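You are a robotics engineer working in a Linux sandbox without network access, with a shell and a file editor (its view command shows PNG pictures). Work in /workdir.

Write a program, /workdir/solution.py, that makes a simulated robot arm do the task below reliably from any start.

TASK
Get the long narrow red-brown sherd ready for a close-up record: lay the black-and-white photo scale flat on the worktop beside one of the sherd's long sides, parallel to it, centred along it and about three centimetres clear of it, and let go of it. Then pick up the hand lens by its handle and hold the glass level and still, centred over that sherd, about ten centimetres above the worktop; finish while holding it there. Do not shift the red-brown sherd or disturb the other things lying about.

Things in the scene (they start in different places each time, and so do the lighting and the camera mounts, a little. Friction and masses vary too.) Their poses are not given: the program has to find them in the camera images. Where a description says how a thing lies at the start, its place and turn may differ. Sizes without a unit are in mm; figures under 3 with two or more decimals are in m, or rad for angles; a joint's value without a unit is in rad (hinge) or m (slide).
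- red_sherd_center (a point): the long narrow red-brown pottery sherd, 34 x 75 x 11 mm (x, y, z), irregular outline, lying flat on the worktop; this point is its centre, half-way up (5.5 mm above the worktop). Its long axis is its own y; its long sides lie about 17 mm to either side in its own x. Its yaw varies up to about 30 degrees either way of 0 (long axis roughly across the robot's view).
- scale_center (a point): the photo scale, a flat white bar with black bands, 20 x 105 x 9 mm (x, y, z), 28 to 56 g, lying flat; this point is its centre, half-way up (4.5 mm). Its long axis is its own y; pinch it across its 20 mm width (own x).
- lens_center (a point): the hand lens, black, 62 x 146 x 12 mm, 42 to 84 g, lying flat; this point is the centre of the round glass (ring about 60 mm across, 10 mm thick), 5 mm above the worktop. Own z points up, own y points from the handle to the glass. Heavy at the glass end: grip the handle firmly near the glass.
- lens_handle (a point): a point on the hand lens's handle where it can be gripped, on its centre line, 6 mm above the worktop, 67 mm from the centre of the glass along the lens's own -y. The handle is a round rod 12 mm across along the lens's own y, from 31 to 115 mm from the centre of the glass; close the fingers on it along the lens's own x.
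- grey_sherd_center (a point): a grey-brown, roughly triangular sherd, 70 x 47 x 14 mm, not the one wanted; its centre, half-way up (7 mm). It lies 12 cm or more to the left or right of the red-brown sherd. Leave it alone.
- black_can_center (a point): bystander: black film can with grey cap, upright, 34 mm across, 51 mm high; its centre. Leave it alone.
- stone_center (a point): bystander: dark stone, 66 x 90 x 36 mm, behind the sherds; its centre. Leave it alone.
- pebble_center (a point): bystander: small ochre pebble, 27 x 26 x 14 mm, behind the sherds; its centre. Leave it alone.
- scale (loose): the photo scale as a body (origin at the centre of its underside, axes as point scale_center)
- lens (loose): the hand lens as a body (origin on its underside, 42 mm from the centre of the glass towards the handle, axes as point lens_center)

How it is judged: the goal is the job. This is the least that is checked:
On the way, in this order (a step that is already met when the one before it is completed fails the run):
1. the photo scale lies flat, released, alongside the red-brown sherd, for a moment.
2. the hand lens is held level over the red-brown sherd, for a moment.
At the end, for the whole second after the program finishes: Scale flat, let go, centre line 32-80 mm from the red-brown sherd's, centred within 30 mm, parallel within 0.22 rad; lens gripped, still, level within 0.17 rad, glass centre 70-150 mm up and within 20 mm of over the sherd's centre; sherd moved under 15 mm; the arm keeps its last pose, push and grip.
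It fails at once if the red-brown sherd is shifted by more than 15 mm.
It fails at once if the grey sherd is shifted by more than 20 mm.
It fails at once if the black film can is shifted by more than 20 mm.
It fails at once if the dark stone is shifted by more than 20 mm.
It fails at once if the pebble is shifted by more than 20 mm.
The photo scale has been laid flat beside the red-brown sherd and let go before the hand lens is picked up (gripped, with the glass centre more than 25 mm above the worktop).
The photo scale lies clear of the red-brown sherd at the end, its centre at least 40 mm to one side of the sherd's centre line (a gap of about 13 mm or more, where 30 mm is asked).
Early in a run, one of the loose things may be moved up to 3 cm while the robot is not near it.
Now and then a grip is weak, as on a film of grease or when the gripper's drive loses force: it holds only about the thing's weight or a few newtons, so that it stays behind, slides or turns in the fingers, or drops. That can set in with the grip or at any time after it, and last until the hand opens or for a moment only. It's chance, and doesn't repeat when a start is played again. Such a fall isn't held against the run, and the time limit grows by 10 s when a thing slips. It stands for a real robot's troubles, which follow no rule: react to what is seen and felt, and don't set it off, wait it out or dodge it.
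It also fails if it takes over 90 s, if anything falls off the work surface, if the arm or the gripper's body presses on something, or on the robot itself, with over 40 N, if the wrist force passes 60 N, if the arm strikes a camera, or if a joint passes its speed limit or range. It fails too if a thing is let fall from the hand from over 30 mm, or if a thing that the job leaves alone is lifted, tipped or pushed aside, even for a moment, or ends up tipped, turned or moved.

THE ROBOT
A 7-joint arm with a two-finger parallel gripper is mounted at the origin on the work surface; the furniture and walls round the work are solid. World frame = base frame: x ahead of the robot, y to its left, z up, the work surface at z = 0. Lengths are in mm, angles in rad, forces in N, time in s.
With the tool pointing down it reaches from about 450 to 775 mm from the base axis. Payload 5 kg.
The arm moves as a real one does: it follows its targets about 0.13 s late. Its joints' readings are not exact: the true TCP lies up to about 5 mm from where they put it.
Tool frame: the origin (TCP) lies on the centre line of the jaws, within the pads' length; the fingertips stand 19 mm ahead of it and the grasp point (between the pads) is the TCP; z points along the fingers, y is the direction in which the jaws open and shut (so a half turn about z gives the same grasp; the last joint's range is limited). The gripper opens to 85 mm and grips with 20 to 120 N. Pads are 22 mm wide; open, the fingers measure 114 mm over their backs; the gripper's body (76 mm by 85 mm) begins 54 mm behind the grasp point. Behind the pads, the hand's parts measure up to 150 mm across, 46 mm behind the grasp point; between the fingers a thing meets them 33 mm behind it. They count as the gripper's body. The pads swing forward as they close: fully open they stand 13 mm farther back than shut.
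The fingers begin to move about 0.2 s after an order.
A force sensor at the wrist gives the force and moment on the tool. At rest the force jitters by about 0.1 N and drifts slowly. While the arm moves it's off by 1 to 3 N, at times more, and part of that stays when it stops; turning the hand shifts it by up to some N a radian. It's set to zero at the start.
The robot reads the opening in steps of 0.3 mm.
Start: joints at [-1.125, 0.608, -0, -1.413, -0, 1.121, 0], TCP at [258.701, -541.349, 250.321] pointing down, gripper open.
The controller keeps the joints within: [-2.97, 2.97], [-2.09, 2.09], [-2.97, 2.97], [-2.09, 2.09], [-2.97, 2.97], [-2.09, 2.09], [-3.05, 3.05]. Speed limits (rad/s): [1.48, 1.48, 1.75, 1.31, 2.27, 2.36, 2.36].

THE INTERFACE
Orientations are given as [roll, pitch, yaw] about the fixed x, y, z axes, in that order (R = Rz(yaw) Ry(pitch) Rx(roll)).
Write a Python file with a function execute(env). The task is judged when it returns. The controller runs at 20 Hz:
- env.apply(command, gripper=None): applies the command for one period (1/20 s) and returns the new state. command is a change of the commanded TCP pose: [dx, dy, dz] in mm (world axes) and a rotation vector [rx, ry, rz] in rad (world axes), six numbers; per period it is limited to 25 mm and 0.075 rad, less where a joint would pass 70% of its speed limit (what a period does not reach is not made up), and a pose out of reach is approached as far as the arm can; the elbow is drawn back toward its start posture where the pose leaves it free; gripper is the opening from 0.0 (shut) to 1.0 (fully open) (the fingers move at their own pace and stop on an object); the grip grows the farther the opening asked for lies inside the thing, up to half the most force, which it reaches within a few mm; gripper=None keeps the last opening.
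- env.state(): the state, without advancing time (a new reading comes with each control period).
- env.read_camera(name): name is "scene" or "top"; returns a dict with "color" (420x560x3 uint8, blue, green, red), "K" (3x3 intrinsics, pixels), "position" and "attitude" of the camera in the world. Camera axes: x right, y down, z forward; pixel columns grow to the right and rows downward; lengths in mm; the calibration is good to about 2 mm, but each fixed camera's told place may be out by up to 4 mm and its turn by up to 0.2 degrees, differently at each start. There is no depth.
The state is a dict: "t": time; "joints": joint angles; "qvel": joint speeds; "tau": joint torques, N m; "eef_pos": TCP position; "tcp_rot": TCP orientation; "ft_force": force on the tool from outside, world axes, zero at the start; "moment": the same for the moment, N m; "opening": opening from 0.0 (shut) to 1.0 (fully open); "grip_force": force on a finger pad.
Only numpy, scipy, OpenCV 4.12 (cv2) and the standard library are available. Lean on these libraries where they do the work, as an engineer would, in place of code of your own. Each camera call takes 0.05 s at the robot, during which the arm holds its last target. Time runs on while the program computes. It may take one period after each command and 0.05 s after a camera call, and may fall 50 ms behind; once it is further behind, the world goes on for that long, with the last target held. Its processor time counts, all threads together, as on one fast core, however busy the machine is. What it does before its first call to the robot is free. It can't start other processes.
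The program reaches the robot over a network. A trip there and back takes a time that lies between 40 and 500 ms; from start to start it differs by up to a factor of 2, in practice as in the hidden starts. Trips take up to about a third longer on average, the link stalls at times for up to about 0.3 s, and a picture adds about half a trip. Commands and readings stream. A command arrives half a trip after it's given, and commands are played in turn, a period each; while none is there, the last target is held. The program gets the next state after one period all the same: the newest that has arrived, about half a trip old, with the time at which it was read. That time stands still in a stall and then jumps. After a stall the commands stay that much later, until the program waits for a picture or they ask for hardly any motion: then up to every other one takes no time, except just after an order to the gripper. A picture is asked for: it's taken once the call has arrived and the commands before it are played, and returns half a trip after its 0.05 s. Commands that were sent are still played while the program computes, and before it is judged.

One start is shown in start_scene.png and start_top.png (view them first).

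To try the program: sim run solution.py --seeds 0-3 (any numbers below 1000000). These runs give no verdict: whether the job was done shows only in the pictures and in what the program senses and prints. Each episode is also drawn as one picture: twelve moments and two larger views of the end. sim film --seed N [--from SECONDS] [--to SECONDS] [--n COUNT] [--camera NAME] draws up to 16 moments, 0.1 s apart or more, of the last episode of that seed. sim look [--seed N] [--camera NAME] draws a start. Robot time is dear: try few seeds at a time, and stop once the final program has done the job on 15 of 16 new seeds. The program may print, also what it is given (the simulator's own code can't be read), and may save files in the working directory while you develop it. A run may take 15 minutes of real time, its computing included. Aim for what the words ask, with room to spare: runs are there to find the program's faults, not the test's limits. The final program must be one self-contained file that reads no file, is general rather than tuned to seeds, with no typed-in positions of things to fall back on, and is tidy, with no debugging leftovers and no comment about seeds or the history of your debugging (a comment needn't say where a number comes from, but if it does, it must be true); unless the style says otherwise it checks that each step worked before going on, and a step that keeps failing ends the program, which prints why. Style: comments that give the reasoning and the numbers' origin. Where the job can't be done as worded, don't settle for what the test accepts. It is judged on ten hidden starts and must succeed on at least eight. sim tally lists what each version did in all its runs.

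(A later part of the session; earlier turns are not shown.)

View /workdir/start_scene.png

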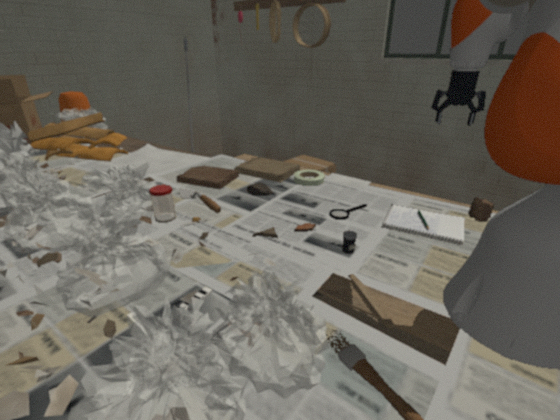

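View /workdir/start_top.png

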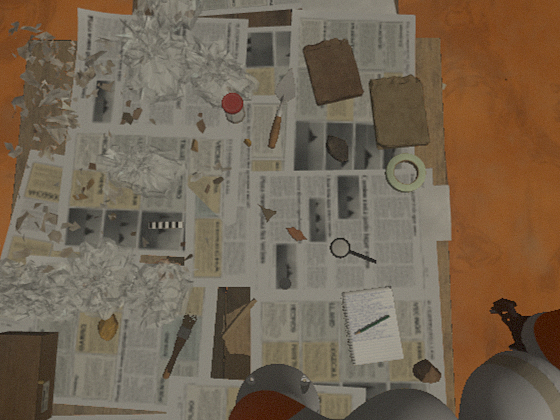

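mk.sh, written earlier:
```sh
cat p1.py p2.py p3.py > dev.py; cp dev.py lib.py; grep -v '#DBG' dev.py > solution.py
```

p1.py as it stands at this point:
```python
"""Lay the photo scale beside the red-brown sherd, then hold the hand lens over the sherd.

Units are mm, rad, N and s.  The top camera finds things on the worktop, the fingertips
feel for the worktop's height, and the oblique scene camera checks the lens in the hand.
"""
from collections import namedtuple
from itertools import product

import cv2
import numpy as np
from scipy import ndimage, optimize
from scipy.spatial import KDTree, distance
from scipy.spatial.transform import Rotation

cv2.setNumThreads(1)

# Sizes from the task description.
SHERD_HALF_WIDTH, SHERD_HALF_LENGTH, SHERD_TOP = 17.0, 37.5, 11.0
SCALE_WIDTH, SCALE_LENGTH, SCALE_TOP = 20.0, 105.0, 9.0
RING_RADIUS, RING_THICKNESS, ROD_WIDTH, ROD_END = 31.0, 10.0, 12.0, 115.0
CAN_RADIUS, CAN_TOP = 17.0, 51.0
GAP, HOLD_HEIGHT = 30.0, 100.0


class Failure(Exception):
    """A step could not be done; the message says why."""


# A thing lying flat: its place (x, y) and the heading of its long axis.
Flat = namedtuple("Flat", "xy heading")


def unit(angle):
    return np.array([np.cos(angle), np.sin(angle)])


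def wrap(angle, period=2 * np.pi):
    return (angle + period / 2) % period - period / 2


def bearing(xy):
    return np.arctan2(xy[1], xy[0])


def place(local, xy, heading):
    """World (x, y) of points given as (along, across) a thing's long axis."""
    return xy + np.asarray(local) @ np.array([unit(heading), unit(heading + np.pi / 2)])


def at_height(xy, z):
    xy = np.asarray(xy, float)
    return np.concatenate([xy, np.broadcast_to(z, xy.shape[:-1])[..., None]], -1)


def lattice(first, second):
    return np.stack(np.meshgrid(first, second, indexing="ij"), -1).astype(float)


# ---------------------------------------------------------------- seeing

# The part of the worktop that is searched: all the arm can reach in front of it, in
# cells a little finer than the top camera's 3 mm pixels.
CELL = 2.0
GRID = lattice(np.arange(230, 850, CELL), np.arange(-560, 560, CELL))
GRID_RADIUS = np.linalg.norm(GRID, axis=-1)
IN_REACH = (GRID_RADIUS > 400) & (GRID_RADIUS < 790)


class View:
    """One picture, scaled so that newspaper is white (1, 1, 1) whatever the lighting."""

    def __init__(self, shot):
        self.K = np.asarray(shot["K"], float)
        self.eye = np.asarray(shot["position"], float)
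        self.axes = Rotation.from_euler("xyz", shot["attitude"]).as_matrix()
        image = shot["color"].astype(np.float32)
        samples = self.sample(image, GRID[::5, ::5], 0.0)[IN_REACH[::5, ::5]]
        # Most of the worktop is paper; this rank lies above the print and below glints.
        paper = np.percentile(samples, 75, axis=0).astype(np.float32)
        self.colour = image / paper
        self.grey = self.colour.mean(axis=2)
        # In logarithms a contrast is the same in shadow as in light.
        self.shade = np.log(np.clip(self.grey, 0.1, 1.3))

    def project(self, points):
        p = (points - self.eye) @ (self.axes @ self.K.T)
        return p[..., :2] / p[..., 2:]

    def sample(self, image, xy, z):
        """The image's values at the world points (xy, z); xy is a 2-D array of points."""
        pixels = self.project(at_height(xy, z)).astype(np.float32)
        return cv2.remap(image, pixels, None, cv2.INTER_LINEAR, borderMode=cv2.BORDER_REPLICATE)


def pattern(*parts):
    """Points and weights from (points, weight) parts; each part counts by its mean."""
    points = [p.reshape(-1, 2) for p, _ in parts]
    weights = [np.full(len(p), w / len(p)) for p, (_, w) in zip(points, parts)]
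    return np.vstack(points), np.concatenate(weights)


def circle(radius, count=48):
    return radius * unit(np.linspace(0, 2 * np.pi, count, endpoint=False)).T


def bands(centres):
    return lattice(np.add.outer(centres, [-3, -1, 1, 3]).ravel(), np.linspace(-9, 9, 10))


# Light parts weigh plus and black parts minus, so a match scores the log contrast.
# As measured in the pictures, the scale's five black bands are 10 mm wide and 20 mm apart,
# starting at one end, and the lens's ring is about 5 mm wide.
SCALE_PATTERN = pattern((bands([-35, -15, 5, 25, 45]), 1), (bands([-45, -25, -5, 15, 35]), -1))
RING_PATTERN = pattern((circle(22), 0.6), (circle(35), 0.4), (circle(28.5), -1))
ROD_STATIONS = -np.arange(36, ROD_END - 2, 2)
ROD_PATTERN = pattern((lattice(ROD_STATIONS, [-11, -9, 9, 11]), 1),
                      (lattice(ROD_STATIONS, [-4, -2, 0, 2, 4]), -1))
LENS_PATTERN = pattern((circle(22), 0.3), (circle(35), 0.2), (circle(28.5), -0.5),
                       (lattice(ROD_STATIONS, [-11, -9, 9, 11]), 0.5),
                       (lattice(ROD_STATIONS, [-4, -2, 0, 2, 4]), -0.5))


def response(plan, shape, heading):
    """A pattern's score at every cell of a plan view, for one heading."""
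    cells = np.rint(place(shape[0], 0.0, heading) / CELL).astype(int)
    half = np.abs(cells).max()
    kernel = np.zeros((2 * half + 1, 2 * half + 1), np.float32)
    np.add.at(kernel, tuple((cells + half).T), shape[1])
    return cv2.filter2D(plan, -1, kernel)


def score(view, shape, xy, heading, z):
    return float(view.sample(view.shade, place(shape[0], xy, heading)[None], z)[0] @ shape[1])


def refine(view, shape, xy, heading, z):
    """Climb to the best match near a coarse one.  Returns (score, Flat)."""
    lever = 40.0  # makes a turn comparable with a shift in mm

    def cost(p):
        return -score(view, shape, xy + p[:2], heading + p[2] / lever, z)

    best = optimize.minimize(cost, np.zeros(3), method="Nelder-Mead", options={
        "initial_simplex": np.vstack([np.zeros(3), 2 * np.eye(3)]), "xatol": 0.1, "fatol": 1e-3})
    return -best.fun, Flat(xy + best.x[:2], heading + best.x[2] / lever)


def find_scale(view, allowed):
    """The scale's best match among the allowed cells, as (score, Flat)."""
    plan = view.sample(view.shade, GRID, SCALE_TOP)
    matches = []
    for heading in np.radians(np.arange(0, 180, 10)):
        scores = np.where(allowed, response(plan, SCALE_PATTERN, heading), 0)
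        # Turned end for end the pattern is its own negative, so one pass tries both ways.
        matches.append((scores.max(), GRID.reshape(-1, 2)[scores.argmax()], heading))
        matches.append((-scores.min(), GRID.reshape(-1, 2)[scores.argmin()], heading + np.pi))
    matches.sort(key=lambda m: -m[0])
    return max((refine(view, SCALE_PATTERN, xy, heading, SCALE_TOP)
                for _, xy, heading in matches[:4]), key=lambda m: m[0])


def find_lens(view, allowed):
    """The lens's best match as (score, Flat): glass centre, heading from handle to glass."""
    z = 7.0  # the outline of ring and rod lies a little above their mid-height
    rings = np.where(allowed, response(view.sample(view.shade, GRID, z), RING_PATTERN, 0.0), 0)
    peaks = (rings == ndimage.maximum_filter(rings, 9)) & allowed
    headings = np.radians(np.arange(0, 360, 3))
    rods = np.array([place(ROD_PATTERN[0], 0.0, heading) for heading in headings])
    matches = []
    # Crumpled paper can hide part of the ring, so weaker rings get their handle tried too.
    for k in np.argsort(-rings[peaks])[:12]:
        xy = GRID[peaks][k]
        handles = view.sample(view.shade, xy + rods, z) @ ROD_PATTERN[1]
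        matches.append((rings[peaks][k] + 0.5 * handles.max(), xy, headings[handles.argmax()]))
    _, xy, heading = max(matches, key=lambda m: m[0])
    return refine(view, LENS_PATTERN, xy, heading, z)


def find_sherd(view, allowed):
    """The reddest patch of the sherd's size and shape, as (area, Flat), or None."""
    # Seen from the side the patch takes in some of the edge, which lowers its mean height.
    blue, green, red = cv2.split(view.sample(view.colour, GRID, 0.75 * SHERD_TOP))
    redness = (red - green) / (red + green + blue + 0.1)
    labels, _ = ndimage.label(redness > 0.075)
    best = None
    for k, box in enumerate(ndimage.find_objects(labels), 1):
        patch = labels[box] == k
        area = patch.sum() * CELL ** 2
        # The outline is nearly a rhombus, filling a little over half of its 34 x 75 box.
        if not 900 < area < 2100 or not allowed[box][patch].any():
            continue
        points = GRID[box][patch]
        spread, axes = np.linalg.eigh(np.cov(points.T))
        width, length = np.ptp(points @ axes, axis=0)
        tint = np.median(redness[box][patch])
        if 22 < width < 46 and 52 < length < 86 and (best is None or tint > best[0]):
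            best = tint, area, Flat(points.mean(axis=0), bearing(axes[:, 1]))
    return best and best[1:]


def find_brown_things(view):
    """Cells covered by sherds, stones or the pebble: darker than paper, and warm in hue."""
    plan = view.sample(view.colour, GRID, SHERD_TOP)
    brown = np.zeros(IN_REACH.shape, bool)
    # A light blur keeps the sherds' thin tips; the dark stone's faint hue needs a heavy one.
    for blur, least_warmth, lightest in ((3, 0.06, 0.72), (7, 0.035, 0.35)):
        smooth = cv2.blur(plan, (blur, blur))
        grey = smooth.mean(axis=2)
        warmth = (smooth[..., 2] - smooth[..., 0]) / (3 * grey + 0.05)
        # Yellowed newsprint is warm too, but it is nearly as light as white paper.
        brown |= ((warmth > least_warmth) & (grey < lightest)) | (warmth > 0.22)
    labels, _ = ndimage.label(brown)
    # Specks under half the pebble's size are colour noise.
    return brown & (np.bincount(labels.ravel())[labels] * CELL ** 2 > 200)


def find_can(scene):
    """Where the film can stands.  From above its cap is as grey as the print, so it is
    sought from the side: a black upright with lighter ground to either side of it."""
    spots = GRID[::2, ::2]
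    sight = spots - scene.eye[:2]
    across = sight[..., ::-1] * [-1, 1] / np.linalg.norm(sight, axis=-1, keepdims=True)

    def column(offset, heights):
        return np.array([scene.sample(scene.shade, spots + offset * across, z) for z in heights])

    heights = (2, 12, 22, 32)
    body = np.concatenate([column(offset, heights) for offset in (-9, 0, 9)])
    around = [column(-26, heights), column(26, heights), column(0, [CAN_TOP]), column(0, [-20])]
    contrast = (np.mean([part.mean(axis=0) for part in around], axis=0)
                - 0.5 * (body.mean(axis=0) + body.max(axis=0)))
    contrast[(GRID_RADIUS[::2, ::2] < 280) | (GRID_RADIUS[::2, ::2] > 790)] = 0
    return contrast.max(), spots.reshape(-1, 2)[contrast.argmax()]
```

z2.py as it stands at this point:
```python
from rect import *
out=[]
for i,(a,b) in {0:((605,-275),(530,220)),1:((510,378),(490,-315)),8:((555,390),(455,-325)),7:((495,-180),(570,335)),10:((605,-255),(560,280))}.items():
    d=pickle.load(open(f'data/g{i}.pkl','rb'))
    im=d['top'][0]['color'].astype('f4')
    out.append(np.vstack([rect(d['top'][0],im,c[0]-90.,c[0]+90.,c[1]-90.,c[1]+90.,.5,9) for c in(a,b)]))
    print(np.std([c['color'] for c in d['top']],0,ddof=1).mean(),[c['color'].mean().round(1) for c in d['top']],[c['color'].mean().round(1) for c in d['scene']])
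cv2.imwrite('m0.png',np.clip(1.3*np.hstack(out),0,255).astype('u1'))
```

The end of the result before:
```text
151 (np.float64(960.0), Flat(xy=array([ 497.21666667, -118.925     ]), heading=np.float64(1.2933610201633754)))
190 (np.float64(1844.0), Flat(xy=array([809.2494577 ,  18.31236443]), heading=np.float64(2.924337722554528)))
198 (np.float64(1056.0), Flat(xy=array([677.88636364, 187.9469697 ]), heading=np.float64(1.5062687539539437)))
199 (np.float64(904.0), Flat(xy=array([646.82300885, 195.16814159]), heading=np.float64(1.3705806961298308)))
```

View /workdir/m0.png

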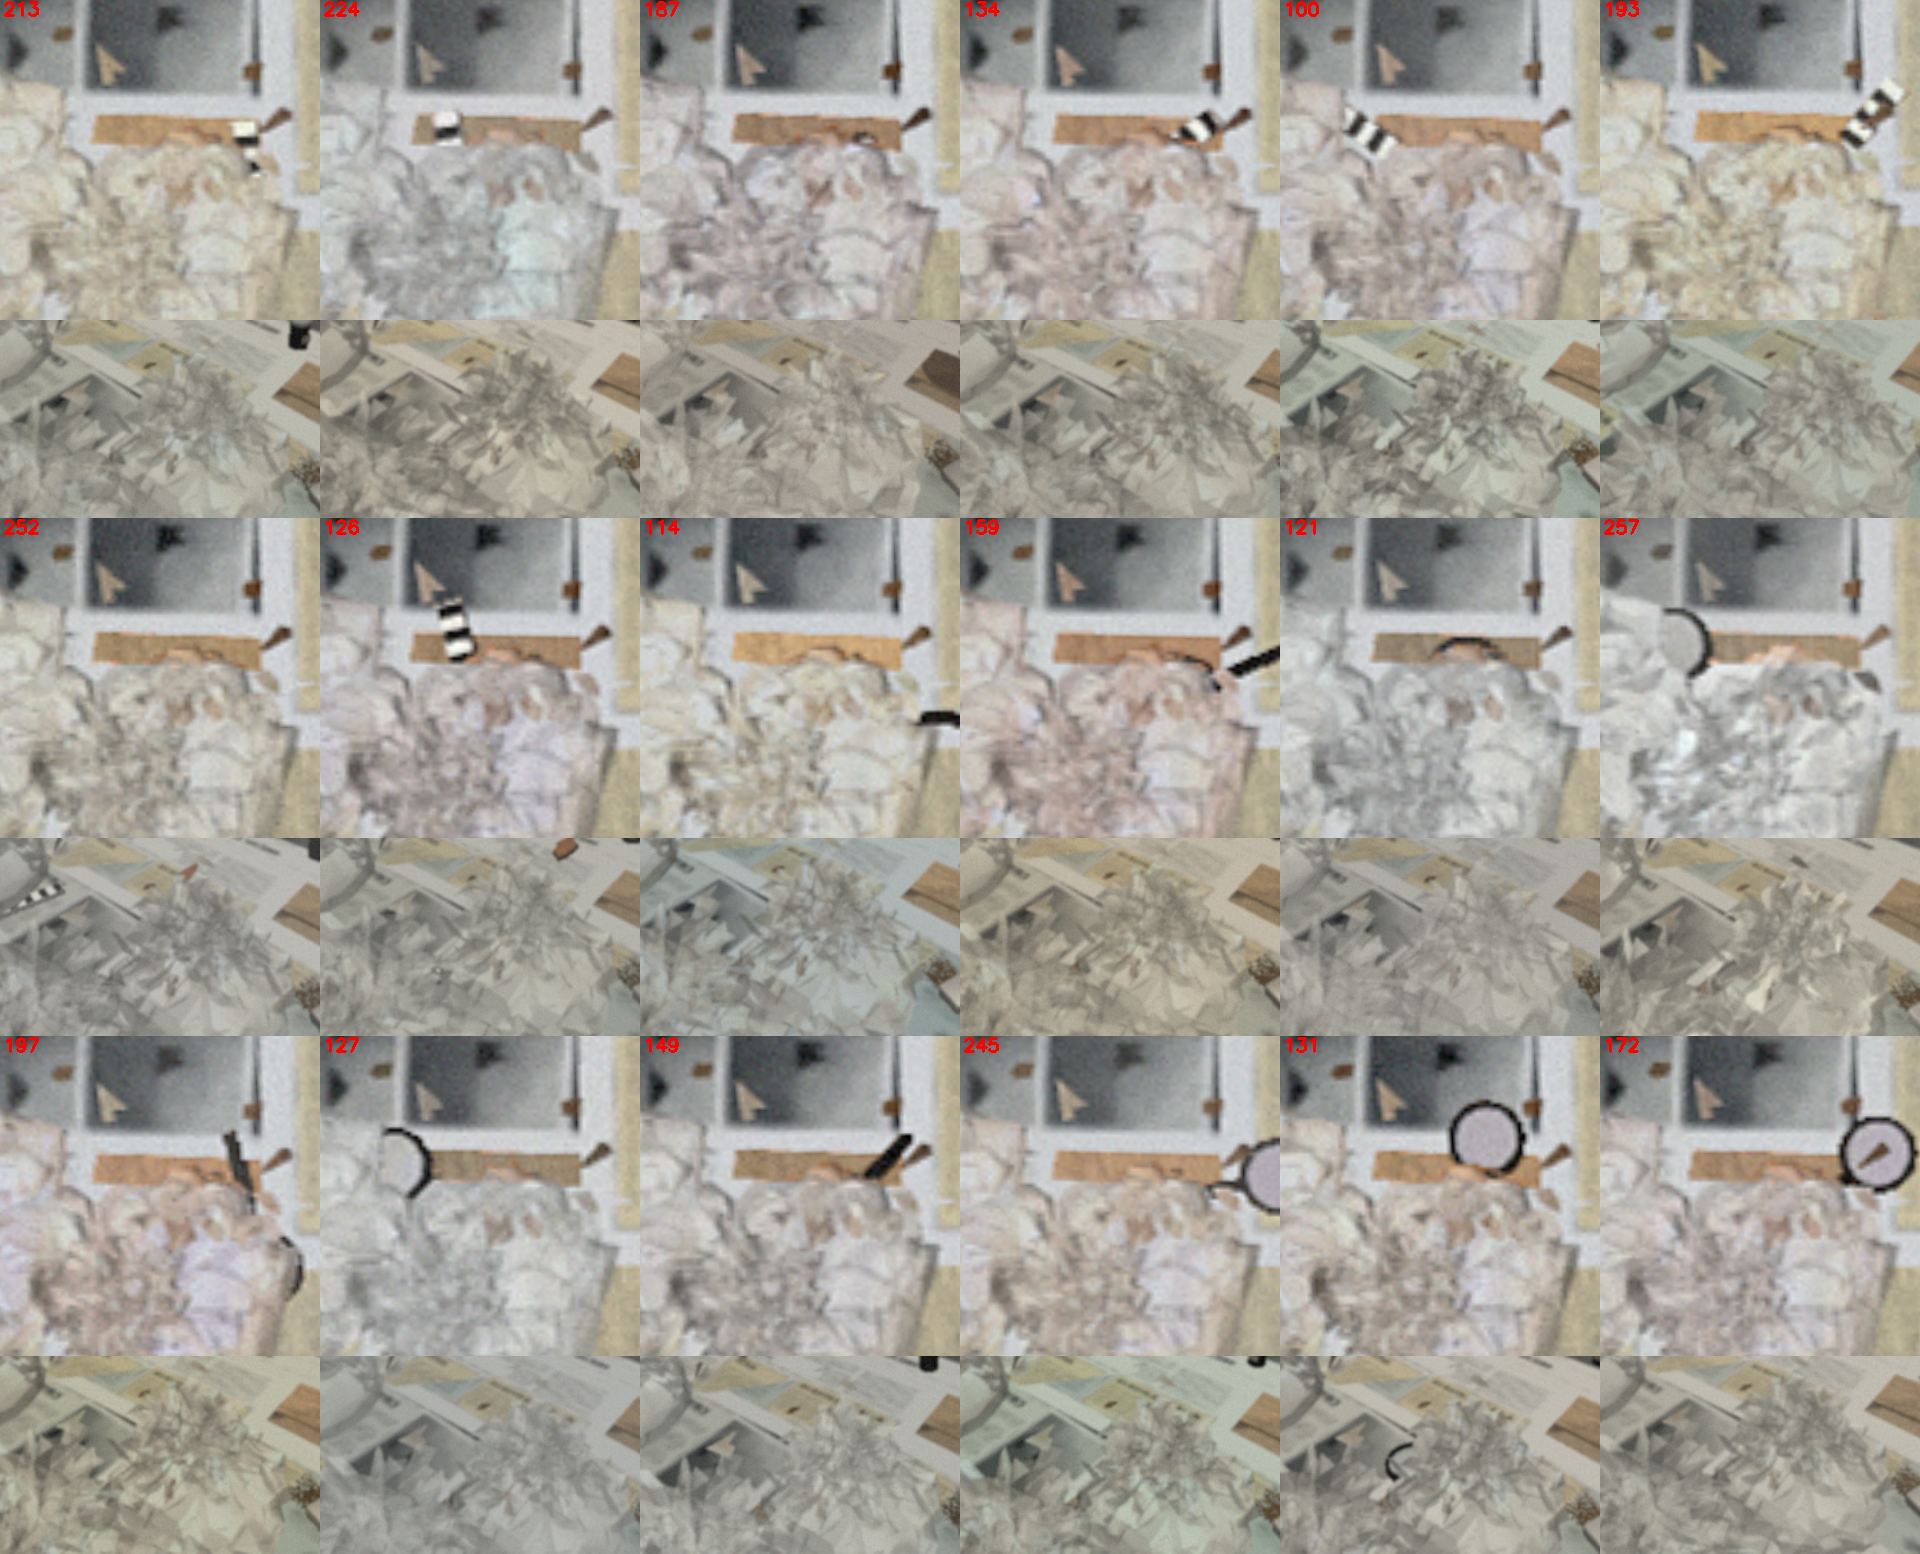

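```bash
cd /workdir; cat > t7.py <<'E'
from lib import *
import pickle,sys
D={f[7:10]:s for f,s in pickle.load(open('data/looks.pk','rb'))}
acc=[];out=[]
L=lattice(np.arange(-30,30,.1),np.arange(-48,48,.1))[...,::-1]
for k,s in D.items():
    v=View(s); a,p=find_sherd(v,IN_REACH)
    if k in('190','151','198','199'):
        im=np.clip(v.sample(v.colour,lattice(np.arange(880,400,-1),np.arange(260,-220,-1)),8)*200,0,255).astype('u1'); out.append(im); continue
    h=wrap(p.heading-np.pi/2,np.pi)+np.pi/2
    acc.append(v.sample(v.colour,place(L,p.xy,h),8))
m=np.mean(acc,0); r=(m[...,2]-m[...,1]); mask=(r>.5*r[300,480]).astype('u1')
c=max(cv2.findContours(mask,0,1)[0],key=len); P=cv2.approxPolyDP(c,9,True)[:,0]; print(P/10-[48,30])
im=np.clip(m*200,0,255).astype('u1'); cv2.polylines(im,[P],1,(0,255,0))
cv2.imwrite('m0.png',np.vstack([np.hstack(out),np.hstack([im,im*0])]))
E
python3 t7.py
```

View /workdir/m0.png

```text
[[-33.   -3.6]
 [-12.8  14.8]
 [ -5.   13.6]
 [  3.2  15. ]
 [ 10.6  11.6]
 [ 19.3   9.7]
 [ 33.2   1.9]
 [ 18.8 -12.8]
 [  6.8 -12.4]
 [ -2.2 -15.3]
 [-12.1 -13.1]]
```

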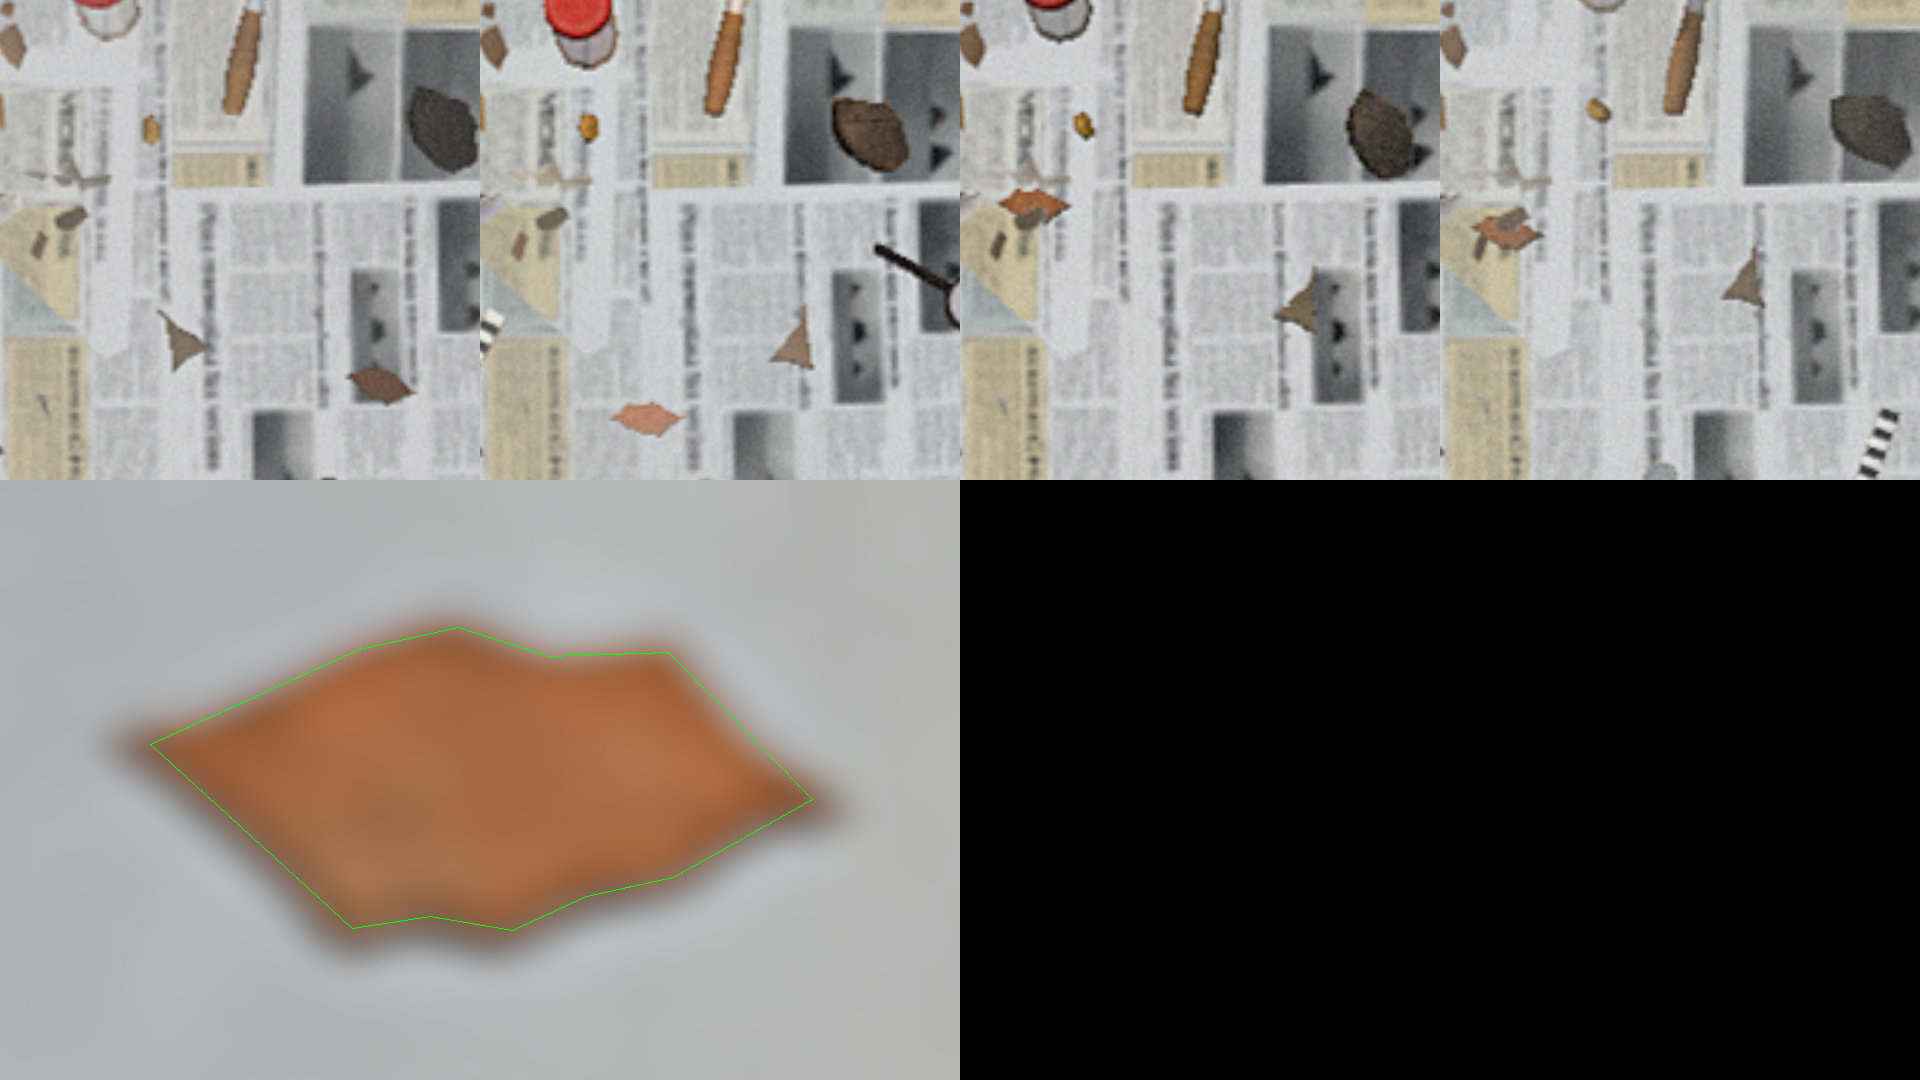

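```bash
cd /workdir; python3 - <<'E'
import numpy as np
P=np.array([[-37.5,-4.3],[-13,17],[-5,14.5],[3.5,16.5],[10.5,13],[20,11],[37.3,3],[26,-5.5],[19.5,-14.5],[7,-13.5],[-2,-17],[-13,-14.5],[-24,-8.5]])
a=np.radians(3.5); Q=P@np.array([[np.cos(a),-np.sin(a)],[np.sin(a),np.cos(a)]]); Q-= (Q.max(0)+Q.min(0))/2; print(Q.round().astype(int).tolist(),np.ptp(Q,axis=0))
s=open('p1.py').read()
a=s.index("        self.grey = self.colour.mean"); b=s.index("    def project")
s=s[:a]+'''        blue, green, red = cv2.split(self.colour)
        self.grey = (blue + green + red) / 3
        # Black is dark in every channel, unlike the brown things.  The logarithm keeps
        # black on dark print comparable with black on white paper.
        self.shade = np.log(np.clip(np.maximum(np.maximum(blue, green), red), 0.12, 1.2))
        # Red beyond what yellowed paper, wood and the grey-brown sherd have.
        self.redness = (red - 1.4 * green + 0.4 * blue) / (3 * self.grey + 0.1)

'''+s[b:]
a=s.index("def pattern("); b=s.index("def find_brown_things")
s=s[:a]+'''def pattern(*parts):
    """Points and weights from (points, weight) parts; each part counts by its mean."""
    points = [p.reshape(-1, 2) for p, _ in parts]
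    weights = [np.full(len(p), w / len(p)) for p, (_, w) in zip(points, parts)]
    return np.vstack(points), np.concatenate(weights)


def arc(radius, angles):
    return radius * unit(angles).T


def circle(radius, count=48):
    return arc(radius, np.linspace(0, 2 * np.pi, count, endpoint=False))


def bands(*centres):
    return lattice(np.add.outer(centres, [-3, -1, 1, 3]).ravel(), np.linspace(-9, 9, 10))


def response(plan, shape, heading):
    """A pattern's score at every cell of a plan view, for one heading."""
    cells = np.rint(place(shape[0], 0.0, heading) / CELL).astype(int)
    half = np.abs(cells).max()
    kernel = np.zeros((2 * half + 1, 2 * half + 1), np.float32)
    np.add.at(kernel, tuple((cells + half).T), shape[1])
    return cv2.filter2D(plan, -1, kernel)


def best_cell(scores, allowed):
    """The highest of the allowed scores, and its place."""
    scores = np.where(allowed, scores, 0)
    return scores.max(), GRID.reshape(-1, 2)[scores.argmax()]


def score(view, image, shape, pose, z):
    return float(view.sample(image, place(shape[0], *pose)[None], z)[0] @ shape[1])


def refine(view, image, shape, xy, heading, z):
    """Climb to the best match near a coarse one.  Returns (score, Flat)."""
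    def pose(p):
        return Flat(xy + p[:2], heading + p[2] / 40)  # a 40 mm lever makes turns like shifts

    best = optimize.minimize(
        lambda p: -score(view, image, shape, pose(p), z), np.zeros(3), method="Nelder-Mead",
        options={"initial_simplex": np.vstack([np.zeros(3), 2 * np.eye(3)]),
                 "xatol": 0.1, "fatol": 1e-3})
    return -best.fun, pose(best.x)


def find_dark_piece(view, allowed, dark, lights, headings, z):
    """The black patch that stands out most against every one of the `lights` round it.
    Going by the weakest contrast rejects the mere edges of dark print."""
    plan = view.sample(view.shade, GRID, z)
    matches = []
    for heading in headings:
        means = [response(plan, pattern((part, 1)), heading) for part in (dark, *lights)]
        matches.append((*best_cell(np.min(means[1:], axis=0) - means[0], allowed), heading))
    contrast, xy, heading = max(matches, key=lambda m: m[0])
    return contrast, Flat(xy, heading)


# What a search found.  Crumpled paper can cover most of a thing: then `piece` names the
# part that shows ("band", "rod" or "ring") and the pose is that part's; otherwise it is None.
Sighting = namedtuple("Sighting", "pose piece")

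# As measured in the pictures, the scale's five black bands are 10 mm wide and 20 mm apart,
# starting at one end.  Light parts weigh plus and dark ones minus.
BLACK_BANDS = np.array([-45, -25, -5, 15, 35])
SCALE_PATTERN = pattern((bands(*BLACK_BANDS + 10), 1), (bands(*BLACK_BANDS), -1))


def find_scale(view, allowed):
    """The whole scale if both its ends show."""
    plan = view.sample(view.grey, GRID, SCALE_TOP)
    matches = []
    for heading in np.radians(np.arange(0, 180, 10)):
        scores = response(plan, SCALE_PATTERN, heading)
        # Turned end for end the pattern is its own negative, so one pass tries both ways.
        matches += [(*best_cell(scores, allowed), heading),
                    (*best_cell(-scores, allowed), heading + np.pi)]
    matches.sort(key=lambda m: -m[0])
    contrast, pose = max((refine(view, view.grey, SCALE_PATTERN, xy, heading, SCALE_TOP)
                          for _, xy, heading in matches[:4]), key=lambda m: m[0])
    ends = [score(view, view.grey, pattern((bands(b + 10), 1), (bands(b), -1)), pose, SCALE_TOP)
            for b in BLACK_BANDS[[0, -1]]]
    LOG.update(scale=contrast, ends=min(ends) / contrast)  #DBG
    return Sighting(pose, None) if contrast > 0.4 and min(ends) > 0.5 * contrast else None


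def find_scale_piece(view, allowed):
    """One black band: light ground at its ends too tells it from a rod or a printed line."""
    beyond = lattice([-3, -1, 1, 3], [13, 15, 17])
    contrast, pose = find_dark_piece(view, allowed, bands(0)[:, 1:-1],
                                     (bands(-10), bands(10), beyond, -beyond),
                                     np.radians(np.arange(0, 180, 15)), SCALE_TOP)
    stripes = pattern((bands(-10, 10), 1), (beyond, 0.25), (-beyond, 0.25), (bands(0), -1.5))
    LOG.update(band=contrast)  #DBG
    if contrast > 0.7:
        return Sighting(refine(view, view.shade, stripes, *pose, SCALE_TOP)[1], "band")
    return None


def rod_parts(stations):
    """The black of the rod, and the ground on each side of it."""
    return (lattice(stations, [-4, -2, 0, 2, 4]),
            (lattice(stations, [-11, -9]), lattice(stations, [9, 11])))


def ring_parts(angles):
    """The black of the ring, which looks about 5 mm wide, and the glass and ground by it."""
    return arc(28.5, angles), (arc(22, angles), arc(35, angles))


def contrast_pattern(*shapes):
    return pattern(*[(part, weight / len(shapes)) for dark, lights in shapes
                     for part, weight in ((dark, -1), (lights[0], 0.5), (lights[1], 0.5))])


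RING = ring_parts(np.linspace(0, 2 * np.pi, 48, endpoint=False))
ROD = rod_parts(-np.arange(36, ROD_END - 2, 2))
LENS_LEVEL = 7.0  # the outline of ring and rod lies a little above their mid-height


def find_lens(view, allowed):
    """The whole lens, if most of the ring and a stretch of the handle show.  The pose is the
    glass centre, with the heading from handle to glass."""
    plan = view.sample(view.shade, GRID, LENS_LEVEL)
    contrast, xy = best_cell(response(plan, contrast_pattern(RING), 0.0), allowed)
    headings = np.radians(np.arange(0, 360, 3))
    rod, weights = contrast_pattern(ROD)
    rods = view.sample(view.shade, np.array([place(rod, xy, h) for h in headings]), LENS_LEVEL)
    _, pose = refine(view, view.shade, contrast_pattern(RING, ROD), xy,
                     headings[np.argmax(rods @ weights)], LENS_LEVEL)
    # Any dark strip beside the ring scores a little; the handle is black against both sides.
    dark, lights = ROD
    profile = [view.sample(view.shade, place(part, *pose), LENS_LEVEL).mean(axis=1)
               for part in (dark, *lights)]
    stretches = np.convolve(np.min(profile[1:], axis=0) - profile[0], np.ones(12) / 12, "valid")
    LOG.update(ring=contrast, handle=stretches.max())  #DBG
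    return Sighting(pose, None) if contrast > 0.55 and stretches.max() > 0.4 else None


def find_lens_piece(view, allowed):
    """A 24 mm stretch of the rod, or else a quarter of the ring, whose heading then points
    from the glass centre to the quarter that shows."""
    rod, quarter = rod_parts(np.arange(-11, 12, 2)), ring_parts(np.linspace(-0.8, 0.8, 17))
    rod_contrast, rod_pose = find_dark_piece(view, allowed, *rod,
                                             np.radians(np.arange(0, 180, 15)), LENS_LEVEL)
    ring_contrast, ring_pose = find_dark_piece(view, allowed, *quarter,
                                               np.radians(np.arange(0, 360, 30)), LENS_LEVEL)
    LOG.update(rod=rod_contrast, arc=ring_contrast, rodp=rod_pose, arcp=ring_pose)  #DBG
    if rod_contrast > 0.8:
        return Sighting(rod_pose, "rod")
    if ring_contrast > 0.6:
        return Sighting(ring_pose, "ring")
    return None


# The sherd's outline (along, across), traced from top pictures and centred in its 75 x 34 box.
SHERD_CORNERS = np.array(%s, np.float32)


def sherd_pattern():
    points = lattice(np.arange(-44, 45, 1.5), np.arange(-24, 25, 1.5)).reshape(-1, 2)
    inside = np.array([cv2.pointPolygonTest(SHERD_CORNERS, tuple(p), True) for p in points])
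    return pattern((points[inside > 0], 1), (points[(inside <= 0) & (inside > -6)], -1))


SHERD_PATTERN = sherd_pattern()


def find_sherd(view, allowed, z):
    """The red patch most like the sherd's outline, as (likeness from 0 to 1, Flat)."""
    # Glare can halve the redness, so in the search all that is red enough counts the same.
    plan = np.clip(view.sample(view.redness, GRID, z) / 0.07, 0, 1)
    likeness, xy, heading = max(
        ((*best_cell(response(plan, SHERD_PATTERN, heading), allowed), heading)
         for heading in np.radians(np.arange(0, 180, 15))), key=lambda m: m[0])
    # The outline is nearly the same end for end, so that choice is left to the fine fit.
    return likeness, max((refine(view, view.redness, SHERD_PATTERN, xy, heading + turn, z)
                          for turn in (0, np.pi)), key=lambda m: m[0])[1]


''' % str(Q.round().astype(int).tolist()) +s[b:]
s=s.replace("cv2.setNumThreads(1)\n","cv2.setNumThreads(1)\nLOG = {}  #DBG\n")
s=s.replace("IN_REACH = (GRID_RADIUS > 400) & (GRID_RADIUS < 790)","IN_REACH = (GRID_RADIUS > 400) & (GRID_RADIUS < 780)")
open('p1.py','w').write(s)
E
sh mk.sh
cat > t8.py <<'E'
from lib import *
import pickle,time
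from multiprocessing import Pool
def one(a):
    f,shot=a; LOG.clear(); v=View(shot); T=[time.process_time()]
    away=lambda pts,d:(KDTree(pts).query(GRID,distance_upper_bound=d)[0]>d)
    b=find_lens(v,IN_REACH); T+=[time.process_time()];a=find_scale(v,IN_REACH);T+=[time.process_time()]; c=find_sherd(v,IN_REACH,10.);T+=[time.process_time()]
    ok=IN_REACH&(GRID_RADIUS>422)
    if b: ok&=away(place(LENS_OUTLINE,*b.pose),30)
    if a: ok&=away(place(SCALE_OUTLINE,*a.pose),30)
    T+=[time.process_time()]; ap=find_scale_piece(v,ok);T+=[time.process_time()]; bp=find_lens_piece(v,ok);T+=[time.process_time()]
    return dict(LOG,k=f[7:10],a=a,b=b,c=c,ap=ap,bp=bp,T=np.diff(T))
L=pickle.load(open('data/looks.pk','rb')); R=Pool(4).map(one,L); V={f[7:10]:s for f,s in L}
print(R[0]['T'])
both=[r for r in R if r['a'] and r['b']]
for key in('band','rod','arc'): print('false',key,[(r['k'],round(float(r[key]),2),(r[key+'p'].xy.tolist() if key!='band' else '')) for r in sorted(both,key=lambda r:-r[key])[:7]])
for key in('scale','ends','ring','handle'): print('low whole',key,[(r['k'],round(float(r[key]),2)) for r in sorted(both,key=lambda r:r[key])[:8]])
print('sherd',[(r['k'],round(float(r['c'][0]),2),r['c'][1].xy.round().tolist()) for r in sorted(R,key=lambda r:r['c'][0])[:6]], np.array([r['c'][1].xy for r in R]).max(0),np.mean([np.degrees(wrap(r['c'][1].heading-np.pi/2,np.pi)) for r in R]))
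out=[]
def tile(r,p,shape,txt):
    v=View(V[r['k']]); G=p.xy+lattice(np.arange(120,-120,-1),np.arange(120,-120,-1)); im=np.clip(v.sample(v.colour,G,8)*190,0,255).astype('u1')
    cv2.polylines(im,[np.rint(120-(place(shape,*p)-p.xy)).astype(int)[:,::-1]],1,(0,255,0)); cv2.putText(im,r['k']+txt,(3,15),0,.5,(0,0,255),2); out.append(im)
box=lambda l,w:[[-l,-w],[l,-w],[l,w],[-l,w]]
for r in R:
    if not r['a']:
        print(r['k'],'scale',*['%s %.2f'%(k,r[k]) for k in('scale','ends','band')])
        if r['ap']: tile(r,r['ap'].pose,box(20,13),' band')
for r in R:
    if not r['b']:
        print(r['k'],'lens',*['%s %.2f'%(k,r[k]) for k in('ring','handle','rod','arc')])
        if r['bp']: tile(r,r['bp'].pose,box(14,9) if r['bp'].piece=='rod' else np.vstack([[[0,0]],circle(35,20)]),' '+r['bp'].piece)
LS=np.vstack([circle(36,20)[10:],circle(36,20)[:10],[[-36,9],[-118,9],[-118,-9],[-36,-9]]])
for r in sorted(both,key=lambda r:r['handle'])[:8]: tile(r,r['b'].pose,LS,' whole')
for r in sorted(both,key=lambda r:r['ends'])[:5]: tile(r,r['a'].pose,box(55,13),' whole')
for r in sorted(R,key=lambda r:r['c'][0])[:4]: tile(r,r['c'][1],SHERD_CORNERS*1.15,' sherd')
while len(out)%8: out.append(out[0]*0)
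cv2.imwrite('m0.png',np.vstack([np.hstack(out[j:j+8]) for j in range(0,len(out),8)]))
for i in range(12):
    d=pickle.load(open(f'data/g{i}.pkl','rb')); t=find_sherd(View(d['top'][0]),IN_REACH,10.); sv=View(d['scene'][0]); s=find_sherd(sv,np.linalg.norm(GRID-t[1].xy,axis=-1)<25,10.)
    u=unit(bearing(t[1].xy-sv.eye[:2])); e=s[1].xy-t[1].xy
    print(i,np.round([t[0],s[0],e@u,e@[-u[1],u[0]],wrap(s[1].heading-t[1].heading,np.pi)],2),np.round(find_can(sv)[0],2),find_can(sv)[1])
E
python3 t8.py
```

View /workdir/m0.png

```text
[[-38, -2], [-12, 17], [-4, 14], [5, 16], [11, 12], [21, 9], [38, 0], [26, -8], [19, -16], [6, -14], [-3, -17], [-14, -14], [-24, -7]] [75.10613726 34.60811708]
[0.01809342 0.13438626 0.08001943 0.01413581 0.28741733 0.4181874 ]
false band [('107', 1.04, ''), ('200', 1.04, ''), ('163', 1.03, ''), ('152', 1.03, ''), ('230', 1.02, ''), ('164', 1.01, ''), ('145', 1.0, '')]
false rod [('155', 1.24, [752.0, -106.0]), ('101', 1.2, [738.0, -158.0]), ('120', 1.18, [732.0, -128.0]), ('255', 1.15, [730.0, -140.0]), ('180', 1.12, [750.0, -158.0]), ('152', 1.11, [754.0, -156.0]), ('145', 1.1, [744.0, -156.0])]
false arc [('118', 1.76, [668.0, 192.0]), ('108', 1.75, [490.0, -388.0]), ('204', 1.74, [542.0, -340.0]), ('170', 1.73, [558.0, 412.0]), ('256', 1.73, [508.0, -422.0]), ('251', 1.72, [474.0, -280.0]), ('243', 1.72, [580.0, 292.0])]
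low whole scale [('217', 0.55), ('106', 0.55), ('132', 0.56), ('173', 0.56), ('116', 0.57), ('177', 0.59), ('233', 0.59), ('234', 0.6)]
low whole ends [('217', 0.52), ('225', 0.69), ('157', 0.69), ('158', 0.74), ('234', 0.74), ('137', 0.76), ('177', 0.8), ('229', 0.81)]
low whole ring [('135', 0.56), ('105', 0.81), ('222', 0.81), ('151', 0.82), ('219', 0.84), ('199', 0.84), ('229', 0.86), ('158', 0.9)]
low whole handle [('245', 0.46), ('151', 0.58), ('125', 0.63), ('248', 0.65), ('217', 0.79), ('220', 0.81), ('115', 0.88), ('242', 0.91)]
sherd [('199', 0.59, [648.0, 194.0]), ('198', 0.7, [675.0, 186.0]), ('151', 0.72, [495.0, -120.0]), ('149', 0.74, [573.0, 11.0]), ('248', 0.76, [691.0, 123.0]), ('154', 0.76, [545.0, 50.0])] [705.14513704 195.09301162] -0.056340996700701584
100 scale scale 0.32 ends 0.40 band 0.93
109 scale scale 0.54 ends 0.26 band 1.22
126 scale scale 0.43 ends 0.11 band 1.20
134 scale scale 0.25 ends 0.53 band 1.31
136 scale scale 0.67 ends 0.30 band 1.27
166 scale scale 0.71 ends 0.42 band 1.45
167 scale scale 0.64 ends 0.47 band 1.17
187 scale scale 0.22 ends 1.28 band 0.98
193 scale scale 0.33 ends -0.12 band 0.87
213 scale scale 0.23 ends 0.36 band 0.97
224 scale scale 0.26 ends 0.60 band 0.91
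252 scale scale 0.33 ends 0.15 band 1.25
114 lens ring 0.39 handle 0.17 rod 1.60 arc 1.25
121 lens ring 0.34 handle 0.58 rod 0.72 arc 0.98
124 lens ring 1.36 handle 0.22 rod 1.13 arc 1.56
127 lens ring 0.66 handle 0.18 rod 1.03 arc 1.57
131 lens ring 1.22 handle 0.23 rod 1.11 arc 1.70
149 lens ring 0.35 handle 0.13 rod 1.62 arc 1.25
159 lens ring 0.42 handle 0.74 rod 1.74 arc 1.04
172 lens ring 1.39 handle 0.28 rod 0.99 arc 1.56
197 lens ring 0.24 handle 1.06 rod 1.09 arc 0.81
253 lens ring 0.45 handle 1.35 rod 1.33 arc 1.45
257 lens ring 0.49 handle 0.24 rod 0.88 arc 1.03
0 [ 0.85  0.75 -7.94  1.94  0.02] 1.51 [386.   0.]
1 [  0.84   0.58 -10.99  -5.77   0.02] 0.99 [338.   8.]
2 [  0.86   0.61 -16.44  -0.63   0.05] 0.61 [338.  24.]
3 [ 0.84  0.68 -6.57  4.77  0.1 ] 1.66 [362.  28.]
4 [ 0.75  0.55 -2.45  4.27  0.07] 1.68 [406.   8.]
5 [0.76 0.74 0.15 3.25 0.07] 1.09 [378. -12.]
6 [  0.87   0.39   5.28 -12.26   0.87] 0.91 [414.  28.]
7 [ 0.84  0.7  -2.72  3.38  0.07] 1.0 [362.  -4.]
8 [ 0.75  0.73 -0.47  3.96  0.08] 0.95 [378.  12.]
9 [  0.83   0.73 -11.33  -6.17  -0.05] 1.0 [382. -12.]
10 [ 0.76  0.62 -2.82 -0.87  0.06] 0.66 [346. -52.]
11 [ 0.79  0.56 -5.04  3.35 -0.01] 1.36 [338.  -4.]
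```

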